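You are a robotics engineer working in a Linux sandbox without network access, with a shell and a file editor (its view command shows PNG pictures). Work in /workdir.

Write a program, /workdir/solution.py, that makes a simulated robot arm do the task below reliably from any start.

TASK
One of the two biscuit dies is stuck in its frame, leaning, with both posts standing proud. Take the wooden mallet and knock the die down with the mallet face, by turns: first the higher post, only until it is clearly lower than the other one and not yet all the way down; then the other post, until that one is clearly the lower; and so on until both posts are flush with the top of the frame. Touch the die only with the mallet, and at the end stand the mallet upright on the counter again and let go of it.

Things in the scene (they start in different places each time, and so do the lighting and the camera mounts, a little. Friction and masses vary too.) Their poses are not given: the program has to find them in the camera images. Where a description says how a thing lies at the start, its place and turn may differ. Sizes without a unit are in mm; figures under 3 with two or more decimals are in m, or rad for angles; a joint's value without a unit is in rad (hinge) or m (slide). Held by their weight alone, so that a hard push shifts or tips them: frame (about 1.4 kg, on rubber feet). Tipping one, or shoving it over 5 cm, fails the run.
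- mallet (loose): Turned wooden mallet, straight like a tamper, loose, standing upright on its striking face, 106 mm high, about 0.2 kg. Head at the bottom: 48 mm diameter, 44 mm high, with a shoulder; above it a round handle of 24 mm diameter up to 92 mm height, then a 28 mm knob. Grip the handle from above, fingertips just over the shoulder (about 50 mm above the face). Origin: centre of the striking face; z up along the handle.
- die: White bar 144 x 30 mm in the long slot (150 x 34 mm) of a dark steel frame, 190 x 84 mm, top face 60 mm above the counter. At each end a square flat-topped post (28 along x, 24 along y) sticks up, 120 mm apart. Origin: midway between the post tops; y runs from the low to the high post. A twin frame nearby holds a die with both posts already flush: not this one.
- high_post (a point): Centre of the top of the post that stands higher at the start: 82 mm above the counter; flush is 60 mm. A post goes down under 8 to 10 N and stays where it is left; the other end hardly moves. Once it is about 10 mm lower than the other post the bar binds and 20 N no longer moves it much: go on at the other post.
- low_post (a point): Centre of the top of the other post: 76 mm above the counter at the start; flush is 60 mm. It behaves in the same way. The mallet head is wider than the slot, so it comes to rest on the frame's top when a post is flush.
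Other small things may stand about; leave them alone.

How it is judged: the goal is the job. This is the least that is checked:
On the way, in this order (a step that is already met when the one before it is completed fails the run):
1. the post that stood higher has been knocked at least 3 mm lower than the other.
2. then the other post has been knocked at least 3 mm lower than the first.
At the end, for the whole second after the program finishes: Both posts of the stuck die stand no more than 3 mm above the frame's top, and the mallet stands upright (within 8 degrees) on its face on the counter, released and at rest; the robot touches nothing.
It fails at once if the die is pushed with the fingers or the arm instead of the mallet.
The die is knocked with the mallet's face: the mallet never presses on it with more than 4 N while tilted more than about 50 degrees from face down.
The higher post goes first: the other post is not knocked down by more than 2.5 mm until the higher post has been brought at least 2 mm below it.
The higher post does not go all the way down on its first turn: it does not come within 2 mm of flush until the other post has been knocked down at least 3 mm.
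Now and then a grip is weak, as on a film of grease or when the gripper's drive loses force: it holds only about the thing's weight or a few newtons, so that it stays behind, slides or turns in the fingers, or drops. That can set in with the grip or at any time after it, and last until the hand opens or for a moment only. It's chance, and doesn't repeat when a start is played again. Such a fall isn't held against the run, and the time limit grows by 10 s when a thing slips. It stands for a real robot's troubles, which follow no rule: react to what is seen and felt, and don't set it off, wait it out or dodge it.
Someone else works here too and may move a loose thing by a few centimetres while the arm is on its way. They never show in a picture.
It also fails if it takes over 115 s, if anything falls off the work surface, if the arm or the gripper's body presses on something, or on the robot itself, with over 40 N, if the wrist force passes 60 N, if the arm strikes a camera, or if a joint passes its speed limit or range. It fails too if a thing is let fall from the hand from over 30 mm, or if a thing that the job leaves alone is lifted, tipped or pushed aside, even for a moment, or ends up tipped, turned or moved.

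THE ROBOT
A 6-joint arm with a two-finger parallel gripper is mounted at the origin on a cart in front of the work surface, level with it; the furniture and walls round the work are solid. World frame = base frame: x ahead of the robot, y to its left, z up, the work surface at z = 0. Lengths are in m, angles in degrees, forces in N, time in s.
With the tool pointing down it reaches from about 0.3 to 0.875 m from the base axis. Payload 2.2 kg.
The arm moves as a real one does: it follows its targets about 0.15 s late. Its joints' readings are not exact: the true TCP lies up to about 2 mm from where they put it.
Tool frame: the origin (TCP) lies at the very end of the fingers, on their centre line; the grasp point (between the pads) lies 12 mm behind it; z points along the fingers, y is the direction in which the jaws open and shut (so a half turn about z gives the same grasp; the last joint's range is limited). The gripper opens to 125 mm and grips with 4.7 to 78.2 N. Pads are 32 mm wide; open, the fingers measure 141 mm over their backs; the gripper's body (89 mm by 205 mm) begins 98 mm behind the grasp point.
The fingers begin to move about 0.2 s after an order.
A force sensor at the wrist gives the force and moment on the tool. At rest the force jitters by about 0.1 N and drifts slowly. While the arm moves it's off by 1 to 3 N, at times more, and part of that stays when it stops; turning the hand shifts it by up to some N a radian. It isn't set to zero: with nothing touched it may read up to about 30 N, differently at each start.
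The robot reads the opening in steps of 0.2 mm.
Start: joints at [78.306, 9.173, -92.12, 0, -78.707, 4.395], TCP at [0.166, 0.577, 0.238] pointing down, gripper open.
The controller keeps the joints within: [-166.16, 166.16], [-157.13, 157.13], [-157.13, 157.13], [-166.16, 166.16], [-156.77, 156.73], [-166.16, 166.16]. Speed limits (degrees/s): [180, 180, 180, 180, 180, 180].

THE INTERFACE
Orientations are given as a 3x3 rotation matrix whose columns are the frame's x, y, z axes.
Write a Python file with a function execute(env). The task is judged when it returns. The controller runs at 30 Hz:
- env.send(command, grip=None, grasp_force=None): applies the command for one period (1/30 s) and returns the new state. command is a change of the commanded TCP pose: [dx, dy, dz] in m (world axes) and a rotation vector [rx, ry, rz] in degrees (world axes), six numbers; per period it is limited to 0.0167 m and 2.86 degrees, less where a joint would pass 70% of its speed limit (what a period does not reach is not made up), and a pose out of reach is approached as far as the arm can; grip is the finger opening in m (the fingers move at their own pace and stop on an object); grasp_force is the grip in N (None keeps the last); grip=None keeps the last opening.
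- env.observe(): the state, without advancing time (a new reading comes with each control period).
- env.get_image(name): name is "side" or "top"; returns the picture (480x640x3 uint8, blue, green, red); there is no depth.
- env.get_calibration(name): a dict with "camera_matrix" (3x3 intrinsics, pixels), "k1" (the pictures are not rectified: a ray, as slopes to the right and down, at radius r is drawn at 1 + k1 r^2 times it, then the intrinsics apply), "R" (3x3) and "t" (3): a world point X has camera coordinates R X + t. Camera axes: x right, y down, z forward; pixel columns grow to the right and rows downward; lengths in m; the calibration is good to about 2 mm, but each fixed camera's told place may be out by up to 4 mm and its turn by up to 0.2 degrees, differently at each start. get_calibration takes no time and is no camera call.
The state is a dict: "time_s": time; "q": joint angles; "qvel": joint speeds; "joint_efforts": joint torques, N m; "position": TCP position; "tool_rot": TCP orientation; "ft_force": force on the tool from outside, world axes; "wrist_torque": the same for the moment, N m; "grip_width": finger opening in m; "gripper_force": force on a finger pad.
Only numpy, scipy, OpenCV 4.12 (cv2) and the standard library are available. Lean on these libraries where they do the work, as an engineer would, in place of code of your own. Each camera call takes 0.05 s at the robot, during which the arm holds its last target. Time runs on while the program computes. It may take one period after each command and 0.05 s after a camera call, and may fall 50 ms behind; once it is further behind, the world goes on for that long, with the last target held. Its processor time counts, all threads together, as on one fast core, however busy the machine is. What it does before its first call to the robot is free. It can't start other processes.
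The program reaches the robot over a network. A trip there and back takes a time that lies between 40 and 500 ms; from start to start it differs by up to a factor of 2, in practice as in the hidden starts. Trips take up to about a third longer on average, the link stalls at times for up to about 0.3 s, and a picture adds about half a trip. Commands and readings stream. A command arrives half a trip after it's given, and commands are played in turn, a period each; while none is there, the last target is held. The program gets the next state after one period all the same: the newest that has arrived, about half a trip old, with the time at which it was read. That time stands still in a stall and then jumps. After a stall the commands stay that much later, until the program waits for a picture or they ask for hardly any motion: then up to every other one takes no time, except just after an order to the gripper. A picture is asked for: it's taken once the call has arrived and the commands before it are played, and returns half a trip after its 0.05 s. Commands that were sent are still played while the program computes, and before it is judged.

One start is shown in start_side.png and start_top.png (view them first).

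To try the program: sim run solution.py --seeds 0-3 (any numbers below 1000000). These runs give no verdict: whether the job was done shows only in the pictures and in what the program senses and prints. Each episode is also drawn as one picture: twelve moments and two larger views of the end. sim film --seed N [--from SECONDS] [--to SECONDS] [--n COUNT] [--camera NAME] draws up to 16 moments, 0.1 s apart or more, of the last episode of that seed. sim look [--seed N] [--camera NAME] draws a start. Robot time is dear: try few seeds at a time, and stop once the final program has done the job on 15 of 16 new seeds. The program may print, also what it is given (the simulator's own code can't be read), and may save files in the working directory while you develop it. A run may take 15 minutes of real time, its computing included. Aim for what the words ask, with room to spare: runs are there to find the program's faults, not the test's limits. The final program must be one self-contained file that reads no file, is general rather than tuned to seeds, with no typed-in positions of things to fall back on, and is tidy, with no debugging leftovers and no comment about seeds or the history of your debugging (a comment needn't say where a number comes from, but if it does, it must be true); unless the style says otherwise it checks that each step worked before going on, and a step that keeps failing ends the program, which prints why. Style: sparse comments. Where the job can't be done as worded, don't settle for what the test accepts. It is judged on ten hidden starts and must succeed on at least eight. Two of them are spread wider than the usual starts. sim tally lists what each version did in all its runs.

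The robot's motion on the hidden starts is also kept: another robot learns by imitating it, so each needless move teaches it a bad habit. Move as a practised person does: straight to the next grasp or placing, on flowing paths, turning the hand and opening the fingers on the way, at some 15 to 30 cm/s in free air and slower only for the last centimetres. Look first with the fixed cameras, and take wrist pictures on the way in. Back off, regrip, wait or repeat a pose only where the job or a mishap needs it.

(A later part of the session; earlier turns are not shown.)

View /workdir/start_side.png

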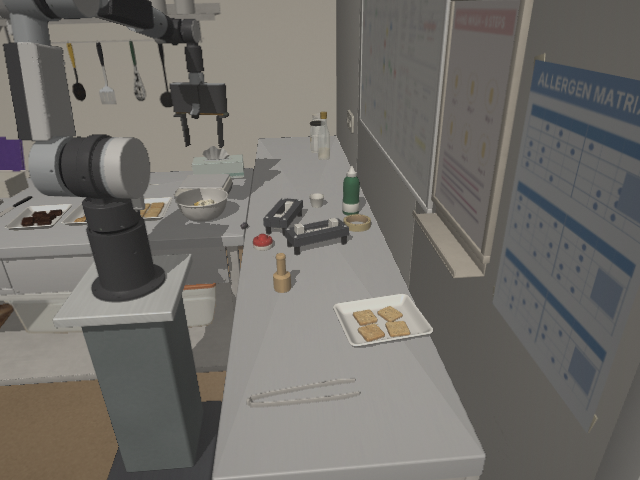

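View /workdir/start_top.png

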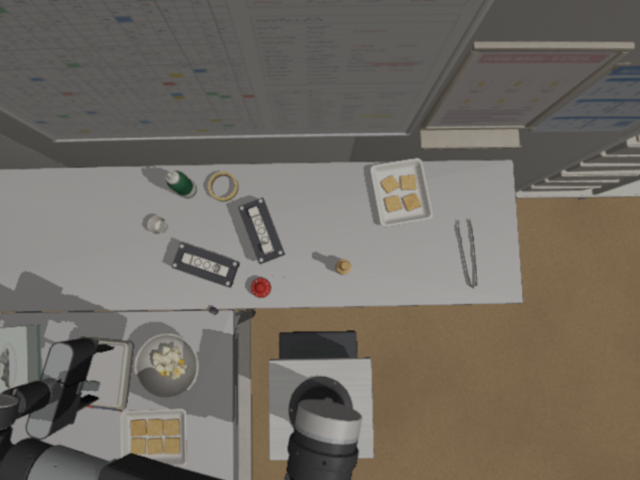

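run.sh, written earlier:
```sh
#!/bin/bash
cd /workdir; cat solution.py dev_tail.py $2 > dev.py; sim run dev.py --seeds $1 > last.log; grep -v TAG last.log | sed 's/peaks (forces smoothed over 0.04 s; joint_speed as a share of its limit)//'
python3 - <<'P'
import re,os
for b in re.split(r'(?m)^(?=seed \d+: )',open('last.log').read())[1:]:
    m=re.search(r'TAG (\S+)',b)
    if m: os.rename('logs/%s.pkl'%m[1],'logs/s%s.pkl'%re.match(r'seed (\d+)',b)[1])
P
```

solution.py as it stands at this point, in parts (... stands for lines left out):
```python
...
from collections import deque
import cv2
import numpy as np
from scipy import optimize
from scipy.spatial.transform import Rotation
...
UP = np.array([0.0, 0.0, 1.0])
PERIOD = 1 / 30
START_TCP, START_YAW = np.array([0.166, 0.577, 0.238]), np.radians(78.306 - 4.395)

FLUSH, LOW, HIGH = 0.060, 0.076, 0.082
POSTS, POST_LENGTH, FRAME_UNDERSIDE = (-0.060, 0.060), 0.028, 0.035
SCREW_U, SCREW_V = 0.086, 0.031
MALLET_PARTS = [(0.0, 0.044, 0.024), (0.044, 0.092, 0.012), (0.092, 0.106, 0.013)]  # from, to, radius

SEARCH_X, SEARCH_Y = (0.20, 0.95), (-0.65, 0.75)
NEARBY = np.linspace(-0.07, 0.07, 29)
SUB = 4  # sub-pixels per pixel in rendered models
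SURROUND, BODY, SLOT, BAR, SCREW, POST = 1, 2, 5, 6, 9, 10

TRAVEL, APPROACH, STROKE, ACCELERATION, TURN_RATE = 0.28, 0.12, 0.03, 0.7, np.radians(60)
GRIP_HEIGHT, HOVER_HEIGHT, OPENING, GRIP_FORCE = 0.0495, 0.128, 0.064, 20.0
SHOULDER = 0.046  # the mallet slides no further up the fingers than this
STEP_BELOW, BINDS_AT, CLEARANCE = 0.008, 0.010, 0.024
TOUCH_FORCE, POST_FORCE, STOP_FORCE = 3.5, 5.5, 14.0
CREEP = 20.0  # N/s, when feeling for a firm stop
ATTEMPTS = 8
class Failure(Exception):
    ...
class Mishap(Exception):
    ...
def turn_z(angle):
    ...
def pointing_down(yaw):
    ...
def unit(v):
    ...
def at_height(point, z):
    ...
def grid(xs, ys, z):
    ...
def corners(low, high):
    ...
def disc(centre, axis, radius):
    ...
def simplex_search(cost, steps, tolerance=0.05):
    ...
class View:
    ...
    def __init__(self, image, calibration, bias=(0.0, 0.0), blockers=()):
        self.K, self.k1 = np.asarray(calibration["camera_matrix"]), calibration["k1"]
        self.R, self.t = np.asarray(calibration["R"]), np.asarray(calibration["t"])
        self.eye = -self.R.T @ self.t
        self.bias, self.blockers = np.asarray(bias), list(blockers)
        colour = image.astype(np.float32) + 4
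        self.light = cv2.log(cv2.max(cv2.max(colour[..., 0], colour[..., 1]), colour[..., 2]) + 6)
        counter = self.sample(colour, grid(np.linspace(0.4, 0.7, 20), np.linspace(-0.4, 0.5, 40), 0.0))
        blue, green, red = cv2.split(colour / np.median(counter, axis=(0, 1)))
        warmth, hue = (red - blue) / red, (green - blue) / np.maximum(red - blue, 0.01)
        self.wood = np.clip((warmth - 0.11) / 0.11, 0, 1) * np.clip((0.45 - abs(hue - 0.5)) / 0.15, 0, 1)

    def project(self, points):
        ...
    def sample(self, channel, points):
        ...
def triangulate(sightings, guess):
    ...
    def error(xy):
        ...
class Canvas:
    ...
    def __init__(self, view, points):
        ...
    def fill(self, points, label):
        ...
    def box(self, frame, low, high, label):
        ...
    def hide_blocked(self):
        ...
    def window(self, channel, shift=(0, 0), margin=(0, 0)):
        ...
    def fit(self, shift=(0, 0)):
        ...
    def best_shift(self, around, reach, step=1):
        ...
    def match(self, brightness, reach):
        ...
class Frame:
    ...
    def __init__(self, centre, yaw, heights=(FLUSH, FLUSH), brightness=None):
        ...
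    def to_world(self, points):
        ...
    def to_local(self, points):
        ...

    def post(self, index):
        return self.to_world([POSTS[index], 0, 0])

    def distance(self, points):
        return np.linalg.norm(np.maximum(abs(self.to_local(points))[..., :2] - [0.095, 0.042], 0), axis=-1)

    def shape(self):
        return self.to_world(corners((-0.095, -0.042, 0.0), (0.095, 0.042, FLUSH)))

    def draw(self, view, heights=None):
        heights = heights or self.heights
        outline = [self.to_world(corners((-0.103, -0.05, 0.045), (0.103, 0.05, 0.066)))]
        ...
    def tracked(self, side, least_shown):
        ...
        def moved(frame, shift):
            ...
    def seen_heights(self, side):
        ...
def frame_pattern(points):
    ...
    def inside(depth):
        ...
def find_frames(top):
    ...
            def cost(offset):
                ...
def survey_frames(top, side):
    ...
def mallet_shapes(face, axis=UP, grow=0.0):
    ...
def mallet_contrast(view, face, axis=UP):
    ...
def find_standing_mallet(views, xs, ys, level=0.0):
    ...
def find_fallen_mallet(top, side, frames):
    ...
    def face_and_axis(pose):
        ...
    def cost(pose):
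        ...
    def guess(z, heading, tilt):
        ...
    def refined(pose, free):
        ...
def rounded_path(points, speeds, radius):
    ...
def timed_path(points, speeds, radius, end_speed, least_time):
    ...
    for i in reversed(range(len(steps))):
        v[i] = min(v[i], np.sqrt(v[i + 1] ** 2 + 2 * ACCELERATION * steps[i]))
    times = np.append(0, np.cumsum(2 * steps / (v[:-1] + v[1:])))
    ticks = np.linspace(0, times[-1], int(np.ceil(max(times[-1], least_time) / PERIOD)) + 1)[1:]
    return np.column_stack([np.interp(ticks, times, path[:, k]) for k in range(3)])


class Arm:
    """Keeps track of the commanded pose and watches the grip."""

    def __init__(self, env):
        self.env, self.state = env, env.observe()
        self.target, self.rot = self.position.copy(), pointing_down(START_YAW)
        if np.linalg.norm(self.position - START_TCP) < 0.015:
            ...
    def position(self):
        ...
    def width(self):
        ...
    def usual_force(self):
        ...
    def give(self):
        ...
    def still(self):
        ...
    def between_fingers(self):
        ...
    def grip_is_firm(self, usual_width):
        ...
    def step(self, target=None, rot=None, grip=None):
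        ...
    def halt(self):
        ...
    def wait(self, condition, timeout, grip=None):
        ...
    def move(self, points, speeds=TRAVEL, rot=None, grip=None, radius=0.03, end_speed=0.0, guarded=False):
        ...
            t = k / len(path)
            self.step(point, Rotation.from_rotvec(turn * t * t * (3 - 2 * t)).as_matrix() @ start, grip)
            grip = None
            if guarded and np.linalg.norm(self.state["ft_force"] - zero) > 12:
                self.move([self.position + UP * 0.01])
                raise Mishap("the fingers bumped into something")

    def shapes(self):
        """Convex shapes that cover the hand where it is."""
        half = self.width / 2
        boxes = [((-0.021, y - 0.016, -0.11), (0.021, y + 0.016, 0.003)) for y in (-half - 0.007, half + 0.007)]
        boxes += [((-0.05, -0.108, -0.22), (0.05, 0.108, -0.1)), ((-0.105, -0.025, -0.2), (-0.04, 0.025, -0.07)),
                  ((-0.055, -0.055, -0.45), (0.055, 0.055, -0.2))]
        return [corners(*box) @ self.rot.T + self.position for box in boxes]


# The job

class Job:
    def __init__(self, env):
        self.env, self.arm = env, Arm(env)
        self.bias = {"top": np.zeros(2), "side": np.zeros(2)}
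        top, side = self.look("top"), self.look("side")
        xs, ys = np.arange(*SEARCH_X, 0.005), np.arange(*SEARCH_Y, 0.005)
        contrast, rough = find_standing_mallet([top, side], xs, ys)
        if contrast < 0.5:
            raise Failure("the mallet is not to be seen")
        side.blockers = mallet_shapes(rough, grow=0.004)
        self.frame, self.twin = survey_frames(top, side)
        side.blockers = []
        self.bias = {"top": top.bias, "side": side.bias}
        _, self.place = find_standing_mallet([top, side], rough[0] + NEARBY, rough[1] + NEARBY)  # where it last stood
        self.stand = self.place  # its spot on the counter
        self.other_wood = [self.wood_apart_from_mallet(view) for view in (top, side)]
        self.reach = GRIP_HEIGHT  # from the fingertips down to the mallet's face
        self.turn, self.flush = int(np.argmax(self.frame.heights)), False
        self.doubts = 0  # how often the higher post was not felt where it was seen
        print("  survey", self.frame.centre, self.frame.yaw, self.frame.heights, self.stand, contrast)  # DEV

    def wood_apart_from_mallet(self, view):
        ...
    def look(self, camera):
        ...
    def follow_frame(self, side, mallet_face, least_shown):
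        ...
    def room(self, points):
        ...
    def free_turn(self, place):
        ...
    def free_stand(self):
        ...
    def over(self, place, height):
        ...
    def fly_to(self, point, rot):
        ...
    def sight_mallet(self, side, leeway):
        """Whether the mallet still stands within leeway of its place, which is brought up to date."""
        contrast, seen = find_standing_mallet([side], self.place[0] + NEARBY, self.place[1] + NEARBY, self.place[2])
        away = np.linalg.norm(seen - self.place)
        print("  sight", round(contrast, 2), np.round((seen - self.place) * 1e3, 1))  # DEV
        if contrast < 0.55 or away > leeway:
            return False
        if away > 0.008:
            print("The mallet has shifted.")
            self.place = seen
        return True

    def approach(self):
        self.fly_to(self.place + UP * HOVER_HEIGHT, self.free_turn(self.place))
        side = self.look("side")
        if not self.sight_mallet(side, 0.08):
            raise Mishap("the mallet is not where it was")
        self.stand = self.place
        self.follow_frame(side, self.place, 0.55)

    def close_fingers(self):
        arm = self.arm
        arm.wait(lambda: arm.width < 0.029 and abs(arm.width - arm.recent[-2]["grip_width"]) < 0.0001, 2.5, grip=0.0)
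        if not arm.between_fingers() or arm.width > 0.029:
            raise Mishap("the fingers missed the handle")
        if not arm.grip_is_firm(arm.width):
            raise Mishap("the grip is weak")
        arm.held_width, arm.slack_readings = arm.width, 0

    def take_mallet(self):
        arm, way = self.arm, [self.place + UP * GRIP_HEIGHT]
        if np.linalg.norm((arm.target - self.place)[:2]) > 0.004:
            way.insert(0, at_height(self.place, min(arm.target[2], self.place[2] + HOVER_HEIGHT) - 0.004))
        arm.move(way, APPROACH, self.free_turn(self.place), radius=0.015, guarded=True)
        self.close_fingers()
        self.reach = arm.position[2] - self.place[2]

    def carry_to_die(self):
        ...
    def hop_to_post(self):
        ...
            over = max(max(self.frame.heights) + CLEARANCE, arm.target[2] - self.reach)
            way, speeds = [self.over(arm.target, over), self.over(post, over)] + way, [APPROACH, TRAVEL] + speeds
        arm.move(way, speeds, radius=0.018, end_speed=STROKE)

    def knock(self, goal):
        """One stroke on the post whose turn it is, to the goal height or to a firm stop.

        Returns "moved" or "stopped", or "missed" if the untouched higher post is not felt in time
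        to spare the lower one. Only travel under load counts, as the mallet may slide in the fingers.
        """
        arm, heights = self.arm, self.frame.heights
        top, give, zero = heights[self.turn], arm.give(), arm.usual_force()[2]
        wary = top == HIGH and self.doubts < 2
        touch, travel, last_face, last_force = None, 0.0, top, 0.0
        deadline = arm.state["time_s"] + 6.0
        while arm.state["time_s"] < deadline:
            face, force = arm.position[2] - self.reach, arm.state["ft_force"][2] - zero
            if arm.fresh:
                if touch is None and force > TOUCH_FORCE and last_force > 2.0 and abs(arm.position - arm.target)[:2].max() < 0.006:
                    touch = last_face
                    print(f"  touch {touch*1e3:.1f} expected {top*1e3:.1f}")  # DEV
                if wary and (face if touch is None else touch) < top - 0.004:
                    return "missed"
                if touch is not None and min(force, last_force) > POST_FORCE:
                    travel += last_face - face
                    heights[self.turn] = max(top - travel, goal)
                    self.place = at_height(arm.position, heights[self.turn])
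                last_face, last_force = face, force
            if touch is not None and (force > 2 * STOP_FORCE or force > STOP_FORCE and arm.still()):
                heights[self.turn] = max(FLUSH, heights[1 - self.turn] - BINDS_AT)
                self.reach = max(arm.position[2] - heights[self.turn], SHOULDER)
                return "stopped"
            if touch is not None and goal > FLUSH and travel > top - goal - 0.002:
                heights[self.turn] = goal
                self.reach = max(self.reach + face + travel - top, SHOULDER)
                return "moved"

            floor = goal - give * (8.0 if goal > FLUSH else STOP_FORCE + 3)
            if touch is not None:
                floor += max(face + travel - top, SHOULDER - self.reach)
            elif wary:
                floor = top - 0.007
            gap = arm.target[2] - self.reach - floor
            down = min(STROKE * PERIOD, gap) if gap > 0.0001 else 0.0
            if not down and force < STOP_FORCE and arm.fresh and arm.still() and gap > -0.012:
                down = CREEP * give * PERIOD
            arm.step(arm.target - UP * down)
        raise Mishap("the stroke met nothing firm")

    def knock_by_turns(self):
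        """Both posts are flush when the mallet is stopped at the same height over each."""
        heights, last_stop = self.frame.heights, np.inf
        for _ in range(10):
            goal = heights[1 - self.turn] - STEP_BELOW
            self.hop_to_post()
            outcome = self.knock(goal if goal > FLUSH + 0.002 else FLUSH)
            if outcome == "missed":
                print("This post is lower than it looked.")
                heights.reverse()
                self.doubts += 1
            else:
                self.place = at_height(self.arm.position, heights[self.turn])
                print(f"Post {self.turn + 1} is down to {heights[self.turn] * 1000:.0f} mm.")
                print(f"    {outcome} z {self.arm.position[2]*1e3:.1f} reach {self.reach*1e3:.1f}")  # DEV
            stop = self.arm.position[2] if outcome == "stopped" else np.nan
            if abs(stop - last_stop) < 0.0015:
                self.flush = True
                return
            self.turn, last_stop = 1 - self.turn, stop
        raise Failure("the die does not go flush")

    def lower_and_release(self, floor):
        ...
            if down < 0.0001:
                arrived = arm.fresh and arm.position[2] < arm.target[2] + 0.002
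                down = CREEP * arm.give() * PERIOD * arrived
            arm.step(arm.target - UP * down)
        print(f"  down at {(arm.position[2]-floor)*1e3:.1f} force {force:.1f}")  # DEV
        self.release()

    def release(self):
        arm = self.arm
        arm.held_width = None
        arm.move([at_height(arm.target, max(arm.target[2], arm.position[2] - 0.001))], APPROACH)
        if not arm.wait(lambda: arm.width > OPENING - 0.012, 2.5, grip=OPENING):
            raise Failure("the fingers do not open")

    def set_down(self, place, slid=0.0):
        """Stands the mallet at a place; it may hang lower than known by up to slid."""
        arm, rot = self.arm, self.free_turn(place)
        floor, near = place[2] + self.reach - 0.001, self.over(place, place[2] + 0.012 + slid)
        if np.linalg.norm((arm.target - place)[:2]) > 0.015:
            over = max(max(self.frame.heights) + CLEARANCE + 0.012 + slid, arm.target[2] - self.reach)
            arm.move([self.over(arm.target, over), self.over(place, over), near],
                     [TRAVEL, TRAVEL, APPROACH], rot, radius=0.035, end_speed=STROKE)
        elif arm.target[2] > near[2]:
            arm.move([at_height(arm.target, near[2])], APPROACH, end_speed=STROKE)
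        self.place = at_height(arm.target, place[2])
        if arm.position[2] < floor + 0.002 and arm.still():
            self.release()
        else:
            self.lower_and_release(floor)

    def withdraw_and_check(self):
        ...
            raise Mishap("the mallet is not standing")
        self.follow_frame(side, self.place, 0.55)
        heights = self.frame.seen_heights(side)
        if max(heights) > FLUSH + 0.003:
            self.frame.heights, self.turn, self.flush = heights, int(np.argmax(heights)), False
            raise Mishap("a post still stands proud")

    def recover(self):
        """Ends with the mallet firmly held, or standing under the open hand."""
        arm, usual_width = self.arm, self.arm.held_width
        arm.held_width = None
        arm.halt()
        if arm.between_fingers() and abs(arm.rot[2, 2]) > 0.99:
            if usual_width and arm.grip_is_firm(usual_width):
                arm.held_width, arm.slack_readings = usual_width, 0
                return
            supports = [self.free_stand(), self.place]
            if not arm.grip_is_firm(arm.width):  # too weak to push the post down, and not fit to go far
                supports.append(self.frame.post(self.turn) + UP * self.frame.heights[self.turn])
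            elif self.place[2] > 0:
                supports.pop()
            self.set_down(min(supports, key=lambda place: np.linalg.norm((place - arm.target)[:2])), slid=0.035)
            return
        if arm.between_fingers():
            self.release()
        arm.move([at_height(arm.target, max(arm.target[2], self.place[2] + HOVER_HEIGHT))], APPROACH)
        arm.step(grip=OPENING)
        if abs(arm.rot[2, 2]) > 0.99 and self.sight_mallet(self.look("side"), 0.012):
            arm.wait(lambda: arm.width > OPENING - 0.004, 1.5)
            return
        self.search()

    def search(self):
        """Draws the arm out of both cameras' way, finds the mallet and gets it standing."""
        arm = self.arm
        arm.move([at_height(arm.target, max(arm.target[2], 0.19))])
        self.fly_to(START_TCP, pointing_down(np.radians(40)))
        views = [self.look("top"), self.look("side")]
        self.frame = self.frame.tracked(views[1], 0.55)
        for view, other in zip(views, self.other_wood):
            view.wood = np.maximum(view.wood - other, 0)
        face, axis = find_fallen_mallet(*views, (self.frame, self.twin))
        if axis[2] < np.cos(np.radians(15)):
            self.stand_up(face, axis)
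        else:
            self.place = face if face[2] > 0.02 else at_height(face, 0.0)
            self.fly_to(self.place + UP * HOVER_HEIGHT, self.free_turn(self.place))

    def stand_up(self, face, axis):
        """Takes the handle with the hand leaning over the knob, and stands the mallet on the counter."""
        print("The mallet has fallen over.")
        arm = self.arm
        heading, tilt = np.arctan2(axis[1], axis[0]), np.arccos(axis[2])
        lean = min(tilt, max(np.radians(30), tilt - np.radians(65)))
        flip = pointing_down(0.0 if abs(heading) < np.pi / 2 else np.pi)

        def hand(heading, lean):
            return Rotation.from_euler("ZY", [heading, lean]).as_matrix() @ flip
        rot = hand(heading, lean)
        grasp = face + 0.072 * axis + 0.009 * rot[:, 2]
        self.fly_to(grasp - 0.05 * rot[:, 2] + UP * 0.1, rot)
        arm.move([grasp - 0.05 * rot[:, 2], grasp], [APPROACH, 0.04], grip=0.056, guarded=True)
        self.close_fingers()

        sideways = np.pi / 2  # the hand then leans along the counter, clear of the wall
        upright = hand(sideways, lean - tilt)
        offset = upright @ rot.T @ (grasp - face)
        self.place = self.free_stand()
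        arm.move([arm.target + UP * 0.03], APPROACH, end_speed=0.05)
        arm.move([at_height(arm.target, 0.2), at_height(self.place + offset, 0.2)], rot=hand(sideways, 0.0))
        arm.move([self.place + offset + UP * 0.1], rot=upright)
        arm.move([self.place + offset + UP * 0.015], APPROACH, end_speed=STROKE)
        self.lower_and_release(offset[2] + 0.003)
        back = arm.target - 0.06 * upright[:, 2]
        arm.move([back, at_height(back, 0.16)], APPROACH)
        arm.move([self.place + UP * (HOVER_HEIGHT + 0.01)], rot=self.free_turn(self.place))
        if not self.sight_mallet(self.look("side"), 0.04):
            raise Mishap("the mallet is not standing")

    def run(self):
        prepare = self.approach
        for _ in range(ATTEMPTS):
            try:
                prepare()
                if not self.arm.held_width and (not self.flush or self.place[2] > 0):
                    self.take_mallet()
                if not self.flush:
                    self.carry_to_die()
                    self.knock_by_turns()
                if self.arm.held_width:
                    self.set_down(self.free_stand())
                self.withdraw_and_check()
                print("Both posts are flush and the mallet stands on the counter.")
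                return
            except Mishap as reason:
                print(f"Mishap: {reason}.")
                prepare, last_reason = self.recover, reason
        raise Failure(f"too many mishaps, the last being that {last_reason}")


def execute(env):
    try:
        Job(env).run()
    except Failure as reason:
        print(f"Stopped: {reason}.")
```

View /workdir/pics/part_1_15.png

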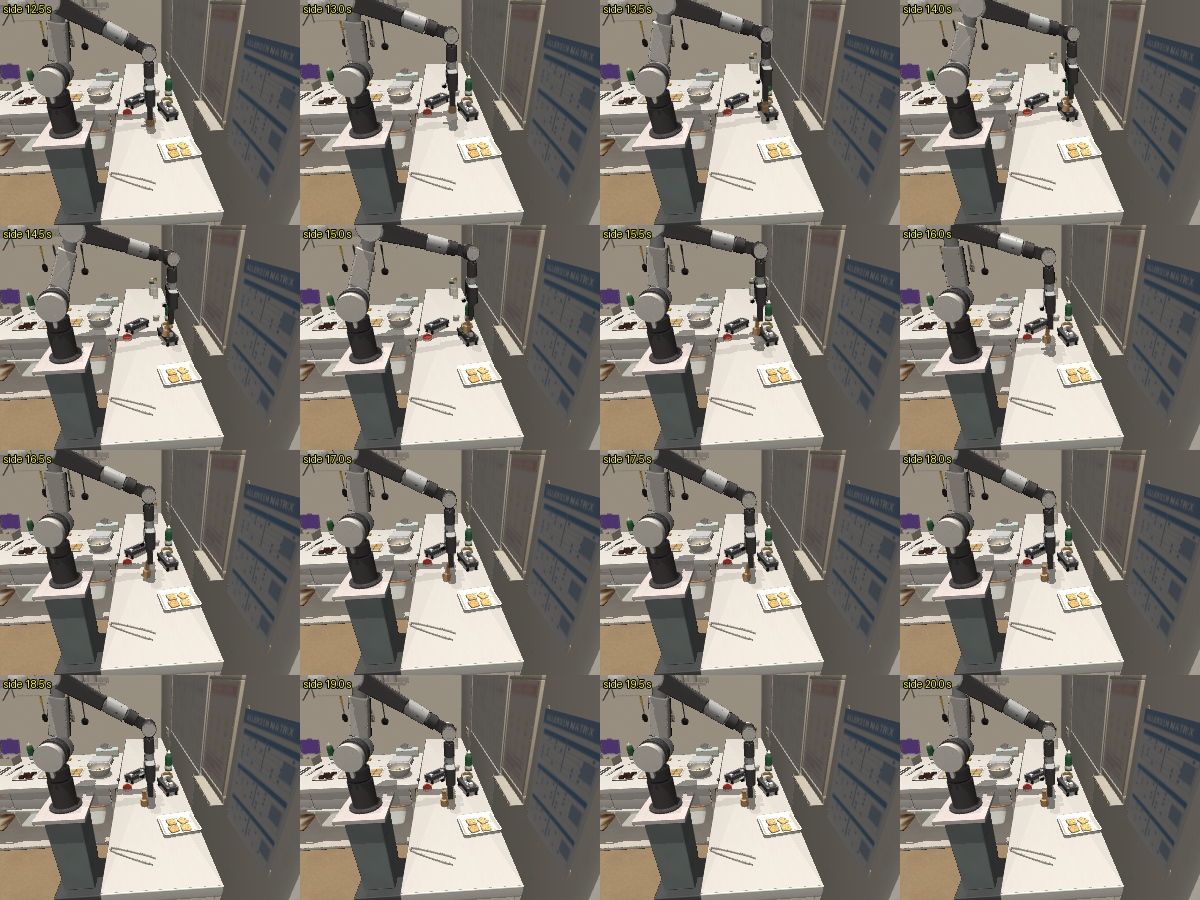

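```bash
cd /workdir; cat > t7.py <<'E'
from solution import *
import pickle,io,contextlib
np.set_printoptions(suppress=True,precision=3)
for sd,t in ((2,3.6),(3,8.8),(8,3.8),(9,7.6),(13,10.5)):
    L,I=pickle.load(open(f'logs/s{sd}.pkl','rb'))
    with contextlib.redirect_stdout(io.StringIO()): f,tw=survey_frames(View(I[0][1],I[0][2]),View(I[1][1],I[1][2]))
    print(sd,'looks',[round(i[4]['time_s'],1) for i in I])
    for dt in (-3,-2.5,-2,-1,-.5,0,.3):
        s=min(L,key=lambda s:abs(s['time_s']-t-dt)); d=s['position']-f.centre; print('  ',round(s['time_s'],1),d,round(np.linalg.norm(d),3),round(np.linalg.norm(d[:2]),3))
d=pickle.load(open('data/s0.pkl','rb')); v=View(d['side'][0],d['side_cal'])
for px in ((298.8,260.8),(292.8,261),(300,268),(304,222)):
    r=optimize.least_squares(lambda p:v.project([p[0],-.256,p[1]])-px,[.45,.15]).x; print(px,r-[.505,.05])
E
python3 t7.py
cat > t8.py <<'E'
from solution import *
import pickle,glob
V=[]
for sd in range(3,16):
    L,I=pickle.load(open(f'logs/s{sd}.pkl','rb'))
    v=[View(I[k][1],I[k][2]) for k in range(3)]
    c,m=find_standing_mallet(v[:2],np.arange(*SEARCH_X, 0.005), np.arange(*SEARCH_Y, 0.005)); V.append((v,[I[k][1] for k in range(3)],m))
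for lo,w in ((.11,.11),(.08,.1),(.06,.1),(.08,.07)):
    o=[]
    for v,ims,m in V:
        for x,im in zip(v,ims):
            colour=im.astype(np.float32)+4; counter=x.sample(colour, grid(np.linspace(0.4, 0.7, 20), np.linspace(-0.4, 0.5, 40), 0.0))
            blue, green, red = cv2.split(colour / np.median(counter, axis=(0, 1)))
            warmth, hue = (red - blue) / red, (green - blue) / np.maximum(red - blue, 0.01)
            x.wood=np.clip((warmth - lo) / w, 0, 1) * np.clip((0.45 - abs(hue - 0.5)) / 0.15, 0, 1)
        o.append([find_standing_mallet([x],m[0]+NEARBY,m[1]+NEARBY)[0] for x in v[1:]]+[find_standing_mallet(v[:2],m[0]+NEARBY,m[1]+NEARBY)[0]])
    print(lo,w); print(np.round(o,2).T)
E
python3 t8.py
```

```text
2 looks [0.3, 0.6]
   0.9 [-0.331  0.613  0.233] 0.735 0.697
   1.1 [-0.331  0.613  0.233] 0.735 0.697
   1.6 [-0.295  0.558  0.235] 0.674 0.632
   2.6 [-0.181  0.312  0.211] 0.418 0.361
   3.1 [-0.138  0.184  0.193] 0.3 0.23
   3.6 [-0.105  0.044  0.169] 0.204 0.114
   3.9 [-0.091 -0.035  0.155] 0.183 0.097
3 looks [0.3, 0.8, 5.1, 10.2, 23.6]
   5.8 [-0.087 -0.532  0.101] 0.549 0.54
   6.3 [-0.088 -0.532  0.052] 0.542 0.539
   6.8 [-0.087 -0.532  0.05 ] 0.542 0.539
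   7.8 [-0.085 -0.519  0.157] 0.549 0.526
   8.3 [-0.07  -0.398  0.166] 0.437 0.404
   8.8 [-0.054 -0.258  0.161] 0.309 0.263
   9.1 [-0.043 -0.171  0.159] 0.237 0.176
8 looks [0.3, 0.6, 4.5, 7.8, 18.7]
   0.8 [-0.395  0.547  0.233] 0.713 0.674
   1.3 [-0.389  0.541  0.236] 0.707 0.666
   1.8 [-0.329  0.441  0.231] 0.596 0.55
   2.8 [-0.22   0.239  0.206] 0.385 0.325
   3.3 [-0.158  0.117  0.186] 0.271 0.197
   3.8 [-0.103 -0.007  0.159] 0.19 0.103
   4.0 [-0.081 -0.057  0.148] 0.178 0.099
9 looks [0.2, 0.5, 4.2, 8.9, 21.2]
   4.6 [ 0.009 -0.323  0.127] 0.347 0.323
   5.1 [ 0.008 -0.323  0.074] 0.332 0.324
   5.6 [ 0.008 -0.324  0.051] 0.328 0.324
   6.6 [ 0.008 -0.322  0.141] 0.352 0.322
   7.1 [-0.011 -0.233  0.166] 0.287 0.234
   7.6 [-0.04  -0.1    0.163] 0.195 0.108
   7.9 [-0.058 -0.016  0.159] 0.171 0.061
Traceback (most recent call last):
  File "/workdir/t7.py", line 5, in <module>
    L,I=pickle.load(open(f'logs/s{sd}.pkl','rb'))
                    ~~~~^^^^^^^^^^^^^^^^^^^^^^^^
FileNotFoundError: [Errno 2] No such file or directory: 'logs/s13.pkl'
Traceback (most recent call last):
  File "/workdir/t8.py", line 5, in <module>
    L,I=pickle.load(open(f'logs/s{sd}.pkl','rb'))
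                    ~~~~^^^^^^^^^^^^^^^^^^^^^^^^
FileNotFoundError: [Errno 2] No such file or directory: 'logs/s13.pkl'
```

```bash
cd /workdir; sed -i 's/for sd,t in ((2,3.6).*/for sd,t in ():/' t7.py; python3 t7.py; sed -i 's/range(3,16)/[3,4,5,6,7,8,9,10,11,12,14,15]/' t8.py; python3 t8.py
```

```text
(298.8, 260.8) [-0.048  0.125]
(292.8, 261) [-0.061  0.125]
(300, 268) [-0.046  0.106]
(304, 222) [-0.033  0.219]
0.11 0.11
[[0.9  0.88 0.89 0.92 0.9  0.88 0.89 0.82 0.9  0.89 0.9  0.88]
 [0.81 0.85 0.89 0.92 0.91 0.76 0.86 0.79 0.89 0.9  0.84 0.88]
 [0.87 0.86 0.86 0.85 0.82 0.85 0.71 0.82 0.8  0.84 0.85 0.86]]
0.08 0.1
[[0.9  0.91 0.9  0.92 0.91 0.9  0.9  0.88 0.9  0.9  0.91 0.9 ]
 [0.85 0.9  0.9  0.92 0.91 0.86 0.89 0.88 0.9  0.91 0.86 0.89]
 [0.88 0.87 0.87 0.86 0.82 0.86 0.71 0.85 0.79 0.84 0.85 0.87]]
0.06 0.1
[[0.91 0.92 0.91 0.92 0.92 0.9  0.9  0.9  0.9  0.9  0.91 0.9 ]
 [0.85 0.9  0.9  0.92 0.92 0.87 0.9  0.9  0.9  0.91 0.87 0.9 ]
 [0.89 0.87 0.87 0.86 0.82 0.86 0.7  0.85 0.78 0.84 0.85 0.87]]
0.08 0.07
[[0.91 0.92 0.91 0.92 0.92 0.9  0.91 0.9  0.9  0.9  0.91 0.9 ]
 [0.85 0.9  0.9  0.92 0.92 0.87 0.9  0.9  0.9  0.91 0.87 0.9 ]
 [0.89 0.87 0.87 0.86 0.82 0.86 0.7  0.86 0.79 0.84 0.86 0.87]]
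```

```bash
cd /workdir; python3 - <<'E'
s=open('solution.py').read()
def rep(a,b):
    global s
    assert s.count(a)==1,(s.count(a),a); s=s.replace(a,b)
def between(a,b,new):
    global s
    i=s.index(a); j=s.index(b,i); s=s[:i]+new+s[j:]
rep("(warmth - 0.11) / 0.11","(warmth - 0.08) / 0.08")
rep("contrast < 0.55 or away","contrast < 0.62 or away")
rep('''    def shape(self):''','''    def gap(self, points):
        """Distance in space to the frame or its die."""
        local = abs(self.to_local(points))
        return np.min([np.linalg.norm(np.maximum(local - size, 0), axis=-1)
                       for size in ([0.095, 0.042, FLUSH], [0.074, 0.016, max(self.heights)])], axis=0)

    def shape(self):''')
between("    def shapes(self):","# The job",'''    def shapes(self):
        """Convex shapes that cover the hand where it is."""
        return [corners(np.subtract(low, 0.005), np.add(high, 0.005)) @ self.rot.T + self.position
                for low, high in hand_boxes(self.width)]


''')
rep("class Arm:",'''def hand_boxes(width):
    """Fingers, body, wrist camera and wrist as (low, high) corners in the tool frame."""
    fingers = [((-0.016, y - 0.006, -0.11), (0.016, y + 0.006, 0.0)) for y in (-width / 2 - 0.005, width / 2 + 0.005)]
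    return fingers + [((-0.045, -0.103, -0.22), (0.045, 0.103, -0.11)), ((-0.065, -0.02, -0.2), (-0.04, 0.02, -0.1)),
                      ((-0.05, -0.05, -0.45), (0.05, 0.05, -0.2))]


def leaning_hand(heading, lean, flip):
    """The hand tipped by lean towards heading, its jaws level; flip is 0 or a half turn."""
    return Rotation.from_euler("ZY", [heading, lean]).as_matrix() @ pointing_down(flip)


class Arm:''')
between("    def close_fingers","    def take_mallet",'''    def close_fingers(self, diameter=2 * HANDLE_RADIUS):
        arm = self.arm
        arm.wait(lambda: arm.width < diameter + 0.005 and abs(arm.width - arm.recent[-2]["grip_width"]) < 0.0001,
                 2.5, grip=0.0)
        if abs(arm.width - diameter) > 0.005:
            raise Mishap("the fingers missed the mallet")
        if not arm.grip_is_firm(arm.width):
            raise Mishap("the grip is weak")
        arm.held_width, arm.slack_readings = arm.width, 0

''')
rep("MALLET_PARTS = [(0.0, 0.044, 0.024), (0.044, 0.092, 0.012),","HEAD_RADIUS, HANDLE_RADIUS = 0.024, 0.012\nMALLET_PARTS = [(0.0, 0.044, HEAD_RADIUS), (0.044, 0.092, HANDLE_RADIUS),")
rep('''        Returns "moved" or "stopped", or "missed" if the untouched higher post is not felt in time
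        to spare the lower one. Only travel under load counts, as the mallet may slide in the fingers.''',
'''        Returns "moved", "stopped" or "missed". The first stroke is given up if it meets nothing above
        the lower post's height. Only travel under load counts, as the mallet may slide in the fingers.''')
rep('''                heights[self.turn] = max(FLUSH, heights[1 - self.turn] - BINDS_AT)
''','''                if top - goal > 0.005 and travel < 0.002:
                    heights[self.turn] = top
                    return "missed"
                heights[self.turn] = max(FLUSH, heights[1 - self.turn] - BINDS_AT)
''')
between("    def knock_by_turns","    def release(",'''    def review_miss(self):
        """The post was not where it was expected: the frame has been moved, or its heights were misjudged."""
        print("The post was not felt where it was expected.")
        before = self.frame
        self.carry_to_die()
        if self.frame is not before:
            return
        heights = self.frame.heights
        if heights[self.turn] == HIGH:
            heights.reverse()
            self.doubts += 1
        else:
            heights[self.turn] = max(FLUSH, heights[1 - self.turn] - BINDS_AT)
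        self.turn = 1 - self.turn

    def knock_by_turns(self):
        """Both posts are flush when the mallet is stopped at the same height over each."""
        last_stop = np.inf
        for _ in range(10):
            goal = self.frame.heights[1 - self.turn] - STEP_BELOW
            self.hop_to_post()
            outcome = self.knock(goal if goal > FLUSH + 0.002 else FLUSH)
            if outcome == "missed":
                self.review_miss()
                last_stop = np.inf
                continue
            self.place = at_height(self.arm.position, self.frame.heights[self.turn])
            print(f"Post {self.turn + 1} is down to about {self.place[2] * 1000:.0f} mm.")
            print(f"    {outcome} z {self.arm.position[2]*1e3:.1f} reach {self.reach*1e3:.1f}")  # DEV
            if outcome == "stopped" and abs(self.arm.position[2] - last_stop) < 0.0015:
                self.flush = True
                return
            last_stop = self.arm.position[2] if outcome == "stopped" else np.inf
            self.turn = 1 - self.turn
        raise Failure("the die does not go flush")

    def lower_and_release(self, floor, leeway):
        """Lowers the TCP until the mallet is felt to stand, from the height floor on slowly, and lets go.

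        Without leeway to go below the floor, arriving there is enough: a weak grip gives little to feel.
        """
        arm = self.arm
        zero, deadline = arm.usual_force()[2], arm.state["time_s"] + 8.0
        while True:
            force = arm.state["ft_force"][2] - zero
            if force > 8.0 or force > 2.5 and arm.still() or not leeway and arm.position[2] < floor + 0.0015:
                break
            if arm.state["time_s"] > deadline or arm.target[2] < floor - leeway - 0.001:
                raise Mishap("the mallet finds nothing to stand on")
            down = min(STROKE * PERIOD, arm.target[2] - floor)
            if down < 0.0001:
                arrived = leeway and arm.fresh and arm.position[2] < arm.target[2] + 0.002
                down = CREEP * arm.give() * PERIOD if arrived else 0.0
            arm.step(arm.target - UP * down)
        print(f"  down at {(arm.position[2]-floor)*1e3:.1f} force {force:.1f}")  # DEV
        self.release()

''')
rep("            self.lower_and_release(floor)\n","            self.lower_and_release(floor, 0.0 if slid else 0.015)\n")
rep("floor, near = place[2] + self.reach - 0.001, self.over(place, place[2] + 0.012 + slid)","floor = place[2] + (min(self.reach, GRIP_HEIGHT) if slid else self.reach - 0.001)\n        near = self.over(place, place[2] + 0.012 + slid)")
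between("    def recover(self):","    def run(self):",'''    def recover(self):
        """Ends with the mallet firmly held, or standing at its place with the hand open."""
        arm, usual_width = self.arm, self.arm.held_width
        arm.held_width = None
        arm.halt()
        hand_upright = abs(arm.rot[2, 2]) > 0.99
        if arm.between_fingers() and hand_upright:
            if usual_width and arm.grip_is_firm(usual_width):
                arm.held_width, arm.slack_readings = usual_width, 0
                return
            weak = not arm.grip_is_firm(arm.width)
            supports = [self.free_stand()] + [self.place] * int(weak or self.place[2] == 0)
            if weak:  # too weak to go far, and too weak to push a post down
                supports.append(self.frame.post(self.turn) + UP * self.frame.heights[self.turn])
            self.set_down(min(supports, key=lambda place: np.linalg.norm((place - arm.target)[:2])), slid=0.045)
            if arm.position[2] < self.place[2] + GRIP_HEIGHT + 0.01:
                return
        elif arm.between_fingers():
            arm.move([arm.target + UP * 0.02], APPROACH)
            self.stand_held_mallet()
            return
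        arm.move([at_height(arm.target, max(arm.target[2], self.place[2] + HOVER_HEIGHT))], APPROACH)
        arm.step(grip=OPENING)
        if hand_upright and self.sight_mallet(self.look("side"), 0.012 if self.place[2] else 0.06):
            arm.wait(lambda: arm.width > OPENING - 0.004, 1.5)
        else:
            self.search()

    def search(self):
        """Draws the arm out of both cameras' way, finds the mallet and gets it standing."""
        arm = self.arm
        arm.move([at_height(arm.target, max(arm.target[2], 0.19))])
        self.fly_to(START_TCP, pointing_down(np.radians(40)))
        views = [self.look("top"), self.look("side")]
        self.frame = self.frame.tracked(views[1], 0.55)
        for view, other in zip(views, self.other_wood):
            view.wood = np.maximum(view.wood - other, 0)
        face, axis = find_fallen_mallet(*views, (self.frame, self.twin))
        if axis[2] < np.cos(np.radians(15)):
            print("The mallet has fallen over.")
            self.take_fallen_mallet(face, axis)
            self.stand_held_mallet()
            return
        self.place = face if face[2] > 0.02 else at_height(face, 0.0)
        self.stowed = self.flush and self.place[2] == 0
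        if not self.stowed:
            self.fly_to(self.place + UP * HOVER_HEIGHT, self.free_turn(self.place))

    def take_fallen_mallet(self, face, axis):
        """Grips the handle, or the head if there is no room, with the hand leaning towards the knob."""
        arm = self.arm
        heading, tilt = np.arctan2(axis[1], axis[0]), np.arccos(axis[2])
        lean = min(tilt, max(np.radians(30), tilt - np.radians(65)))
        options = []
        for along, radius in ((0.072, HANDLE_RADIUS), (0.030, HEAD_RADIUS)):
            opening = 2 * radius + 0.028
            hand = np.vstack([np.mgrid[tuple(slice(a, b, 9j) for a, b in zip(*box))].reshape(3, -1).T
                              for box in hand_boxes(opening)])
            for flip in (0.0, np.pi):
                rot, yaw = leaning_hand(heading, lean, flip), (heading + flip + np.pi) % (2 * np.pi) - np.pi
                grasp = face + along * axis + 0.009 * rot[:, 2]
                gap = min(frame.gap(hand @ rot.T + grasp).min() for frame in (self.frame, self.twin))
                if abs(yaw - np.arctan2(grasp[1], grasp[0])) < np.radians(135):
                    options.append((min(gap, 0.01) - 0.0001 * (abs(yaw) + 5 * (radius > HANDLE_RADIUS)),
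                                    grasp, rot, yaw, flip, radius, opening))
        gap, grasp, rot, yaw, flip, radius, opening = max(options, key=lambda option: option[0])
        print("  options", [round(o[0], 4) for o in options])  # DEV
        if gap < 0.002:
            raise Failure("the mallet lies where the fingers cannot get at it")
        before = grasp - 0.06 * rot[:, 2]
        self.fly_to(at_height(before, 0.22), pointing_down(yaw))
        arm.move([before + UP * 0.04], rot=rot, grip=opening, end_speed=APPROACH / 2)
        arm.move([before, grasp], [APPROACH / 2, STROKE], guarded=True)
        upright = leaning_hand(np.pi / 2, lean - tilt, flip)  # leans along the counter, clear of the wall
        self.righting = upright, upright @ rot.T @ (grasp - face), (np.pi / 2 - flip + yaw) / 2
        self.close_fingers(2 * radius)
        arm.move([arm.target + UP * 0.03], APPROACH, end_speed=APPROACH / 2)

    def stand_held_mallet(self):
        """Turns a mallet taken lying down upright, stands it on the counter and comes round over it."""
        arm, (upright, offset, halfway) = self.arm, self.righting
        self.place = self.free_stand()
        arm.move([at_height(arm.target, 0.2), at_height(self.place + offset, 0.2)], rot=pointing_down(halfway))
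        arm.move([self.place + offset + UP * 0.12], rot=upright)
        arm.move([self.place + offset + UP * 0.015], APPROACH, end_speed=STROKE)
        self.lower_and_release(offset[2] + 0.002, 0.015)
        back = arm.target - 0.06 * upright[:, 2]
        arm.move([back, at_height(back, 0.16)], APPROACH)
        arm.move([self.place + UP * (HOVER_HEIGHT + 0.01)], rot=self.free_turn(self.place))
        if not self.sight_mallet(self.look("side"), 0.04):
            raise Mishap("the mallet is not standing")

''')
rep("        self.turn, self.flush = int(np.argmax(self.frame.heights)), False\n","        self.turn, self.flush, self.stowed = int(np.argmax(self.frame.heights)), False, False\n        self.righting = None  # how to stand up a mallet that was taken lying down\n")
rep("                self.withdraw_and_check()\n","                if not self.stowed:\n                    self.withdraw_and_check()\n")
open('solution.py','w').write(s)
E
./run.sh 13 m_drop.py | grep -v -e survey -e fits; ./run.sh 16-17 m_drop.py | grep -v -e survey -e fits
```

```text
seed 13: ran (15.25 s, 1.4 s of it while the program computed)
  : {'wrist_N': 4.02, 'joint_speed': 0.19}; upsets: ['frame was moved 32 mm at 10.6 s']
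  printed:
      sight 0.93 [-0.6  1.9  0. ]
      track 0.96 0.78 [0. 0. 0.] 0
    Mishap: the mallet slips in the fingers.
      sight 0.09 [74.2 81.6  0. ]
      track 0.94 1.0 [-18.2 -26.2   0. ] 0
    The frame has been moved.
      fallen [np.float64(-0.59), np.float64(-0.69), np.float64(-0.66), np.float64(-0.57), np.float64(-0.66)] [0.691 0.102 0.024 2.968 1.571]
    The mallet has fallen over.
      options [np.float64(-0.0), np.float64(0.0006)]
    Stopped: the mallet lies where the fingers cannot get at it.
      grip 6.1:38.4/0 6.1:31.9/0 6.1:24.8/20 6.2:24.6/20 7.8:26.6/0 7.9:30.3/0 7.9:32.5/0 7.9:33.3/0 8.0:33.5/0 8.0:33.7/0 8.0:33.9/0 8.0:32.9/0 8.1:28.0/0 8.1:12.8/0 8.2:6.3/0 8.2:3.2/0 8.2:1.2/0 8.3:0.6/0 8.3:0.4/0
seed 13 drawn, picture: /workdir/pics/film_37_13.png
1 run
seed 16: ran (120.28 s, 1.58 s of it while the program computed)
  : {'wrist_N': 5.17, 'joint_speed': 0.5}; upsets: ['frame was moved 20 mm at 2.7 s']
  printed:
      sight 0.91 [0.4 3.5 0. ]
    Mishap: the mallet slips in the fingers.
      sight 0.44 [-47.1 160.5   0. ]
      track 0.9 1.0 [19.6 -3.9  0. ] 0
    The frame has been moved.
      fallen [np.float64(-0.51), np.float64(-0.88), np.float64(-0.83), np.float64(-0.83), np.float64(-0.83)] [0.399 0.044 0.024 2.74  1.571]
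    The mallet has fallen over.
      options [np.float64(0.01), np.float64(0.0095)]
    Mishap: the mallet finds nothing to stand on.
    Mishap: the mallet finds nothing to stand on.
    Mishap: the mallet finds nothing to stand on.
    Mishap: the mallet finds nothing to stand on.
    Mishap: the mallet finds nothing to stand on.
    Mishap: the mallet finds nothing to stand on.
    Mishap: the mallet finds nothing to stand on.
    Stopped: too many mishaps, the last being that the mallet finds nothing to stand on.
      grip 5.9:36.2/0 5.9:27.4/2 5.9:24.8/20 6.5:24.6/20 7.6:28.8/0 7.6:31.5/0 7.6:32.5/0 7.7:33.3/0 7.7:33.7/0 7.7:33.9/0 7.8:30.7/0 7.8:20.9/0 7.8:12.8/0 7.9:7.5/0 7.9:3.7/0 7.9:1.8/0 7.9:1.6/0 8.1:0.4/0 19.4:39.0/0 19.4:30.7/1 19.4:24.6/18 19.4:24.4/18 20.0:24.2/18 20.0:23.8/19 20.1:23.6/19 20.1:23.4/19
seed 17: ran (54.2 s, 1.55 s of it while the program computed)
  : {'wrist_N': 19.75, 'joint_speed': 0.39}
  printed:
      sight 0.93 [-0.2  1.3  0. ]
      track 0.92 1.0 [0. 0. 0.] 0
    Mishap: the mallet slips in the fingers.
      sight 0.02 [-78.1  43.1   0. ]
      track 0.92 1.0 [0. 0. 0.] 0
      fallen [np.float64(-0.6), np.float64(-0.89), np.float64(-0.64), np.float64(-0.67), np.float64(-0.85)] [ 0.47  -0.061  0.024  1.69   1.571]
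    The mallet has fallen over.
      options [np.float64(0.0098), np.float64(0.0099), np.float64(0.0093), np.float64(0.0094)]
      down at -1.8 force 2.7
      sight 0.93 [-2.7 -0.1  0. ]
      in hand 0.66 across -12.3 lower 7.5
    The mallet has slid down 8 mm.
      track 0.82 0.95 [0.2 1.6 0. ] 0
      touch 79.5 expected 82.0
    Post 2 is down to about 68 mm.
        moved z 120.6 reach 51.6
      touch 76.0 expected 76.0
    Post 1 is down to about 60 mm.
        stopped z 111.1 reach 51.1
      touch 68.1 expected 68.0
    Post 2 is down to about 60 mm.
        stopped z 111.4 reach 51.4
      down at 0.3 force 3.3
      sight 0.92 [-2.6 -0.5  0. ]
      track 0.91 1.0 [0.9 1.5 0. ] 0
      height 0 0.06 0.0
      height 1 0.06 0.0
    Both posts are flush and the mallet stands on the counter.
      grip 6.8:31.9/0 6.8:25.0/20 6.8:24.6/20 8.5:28.8/0 8.6:33.1/0 8.6:33.5/0 8.6:32.9/0 8.7:28.0/0 8.7:20.9/0 8.7:12.8/0 8.8:10.6/0 8.8:5.3/0 8.8:1.6/0 8.9:0.8/0 8.9:0.6/0 8.9:0.4/0 22.1:39.0/0 22.1:24.8/21 22.1:23.6/20 36.0:38.4/0 36.1:29.6/0 36.1:25.2/12 36.1:24.6/20
seed 16 drawn, picture: /workdir/pics/film_39_16.png
seed 17 drawn, picture: /workdir/pics/film_39_17.png
2 run
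```

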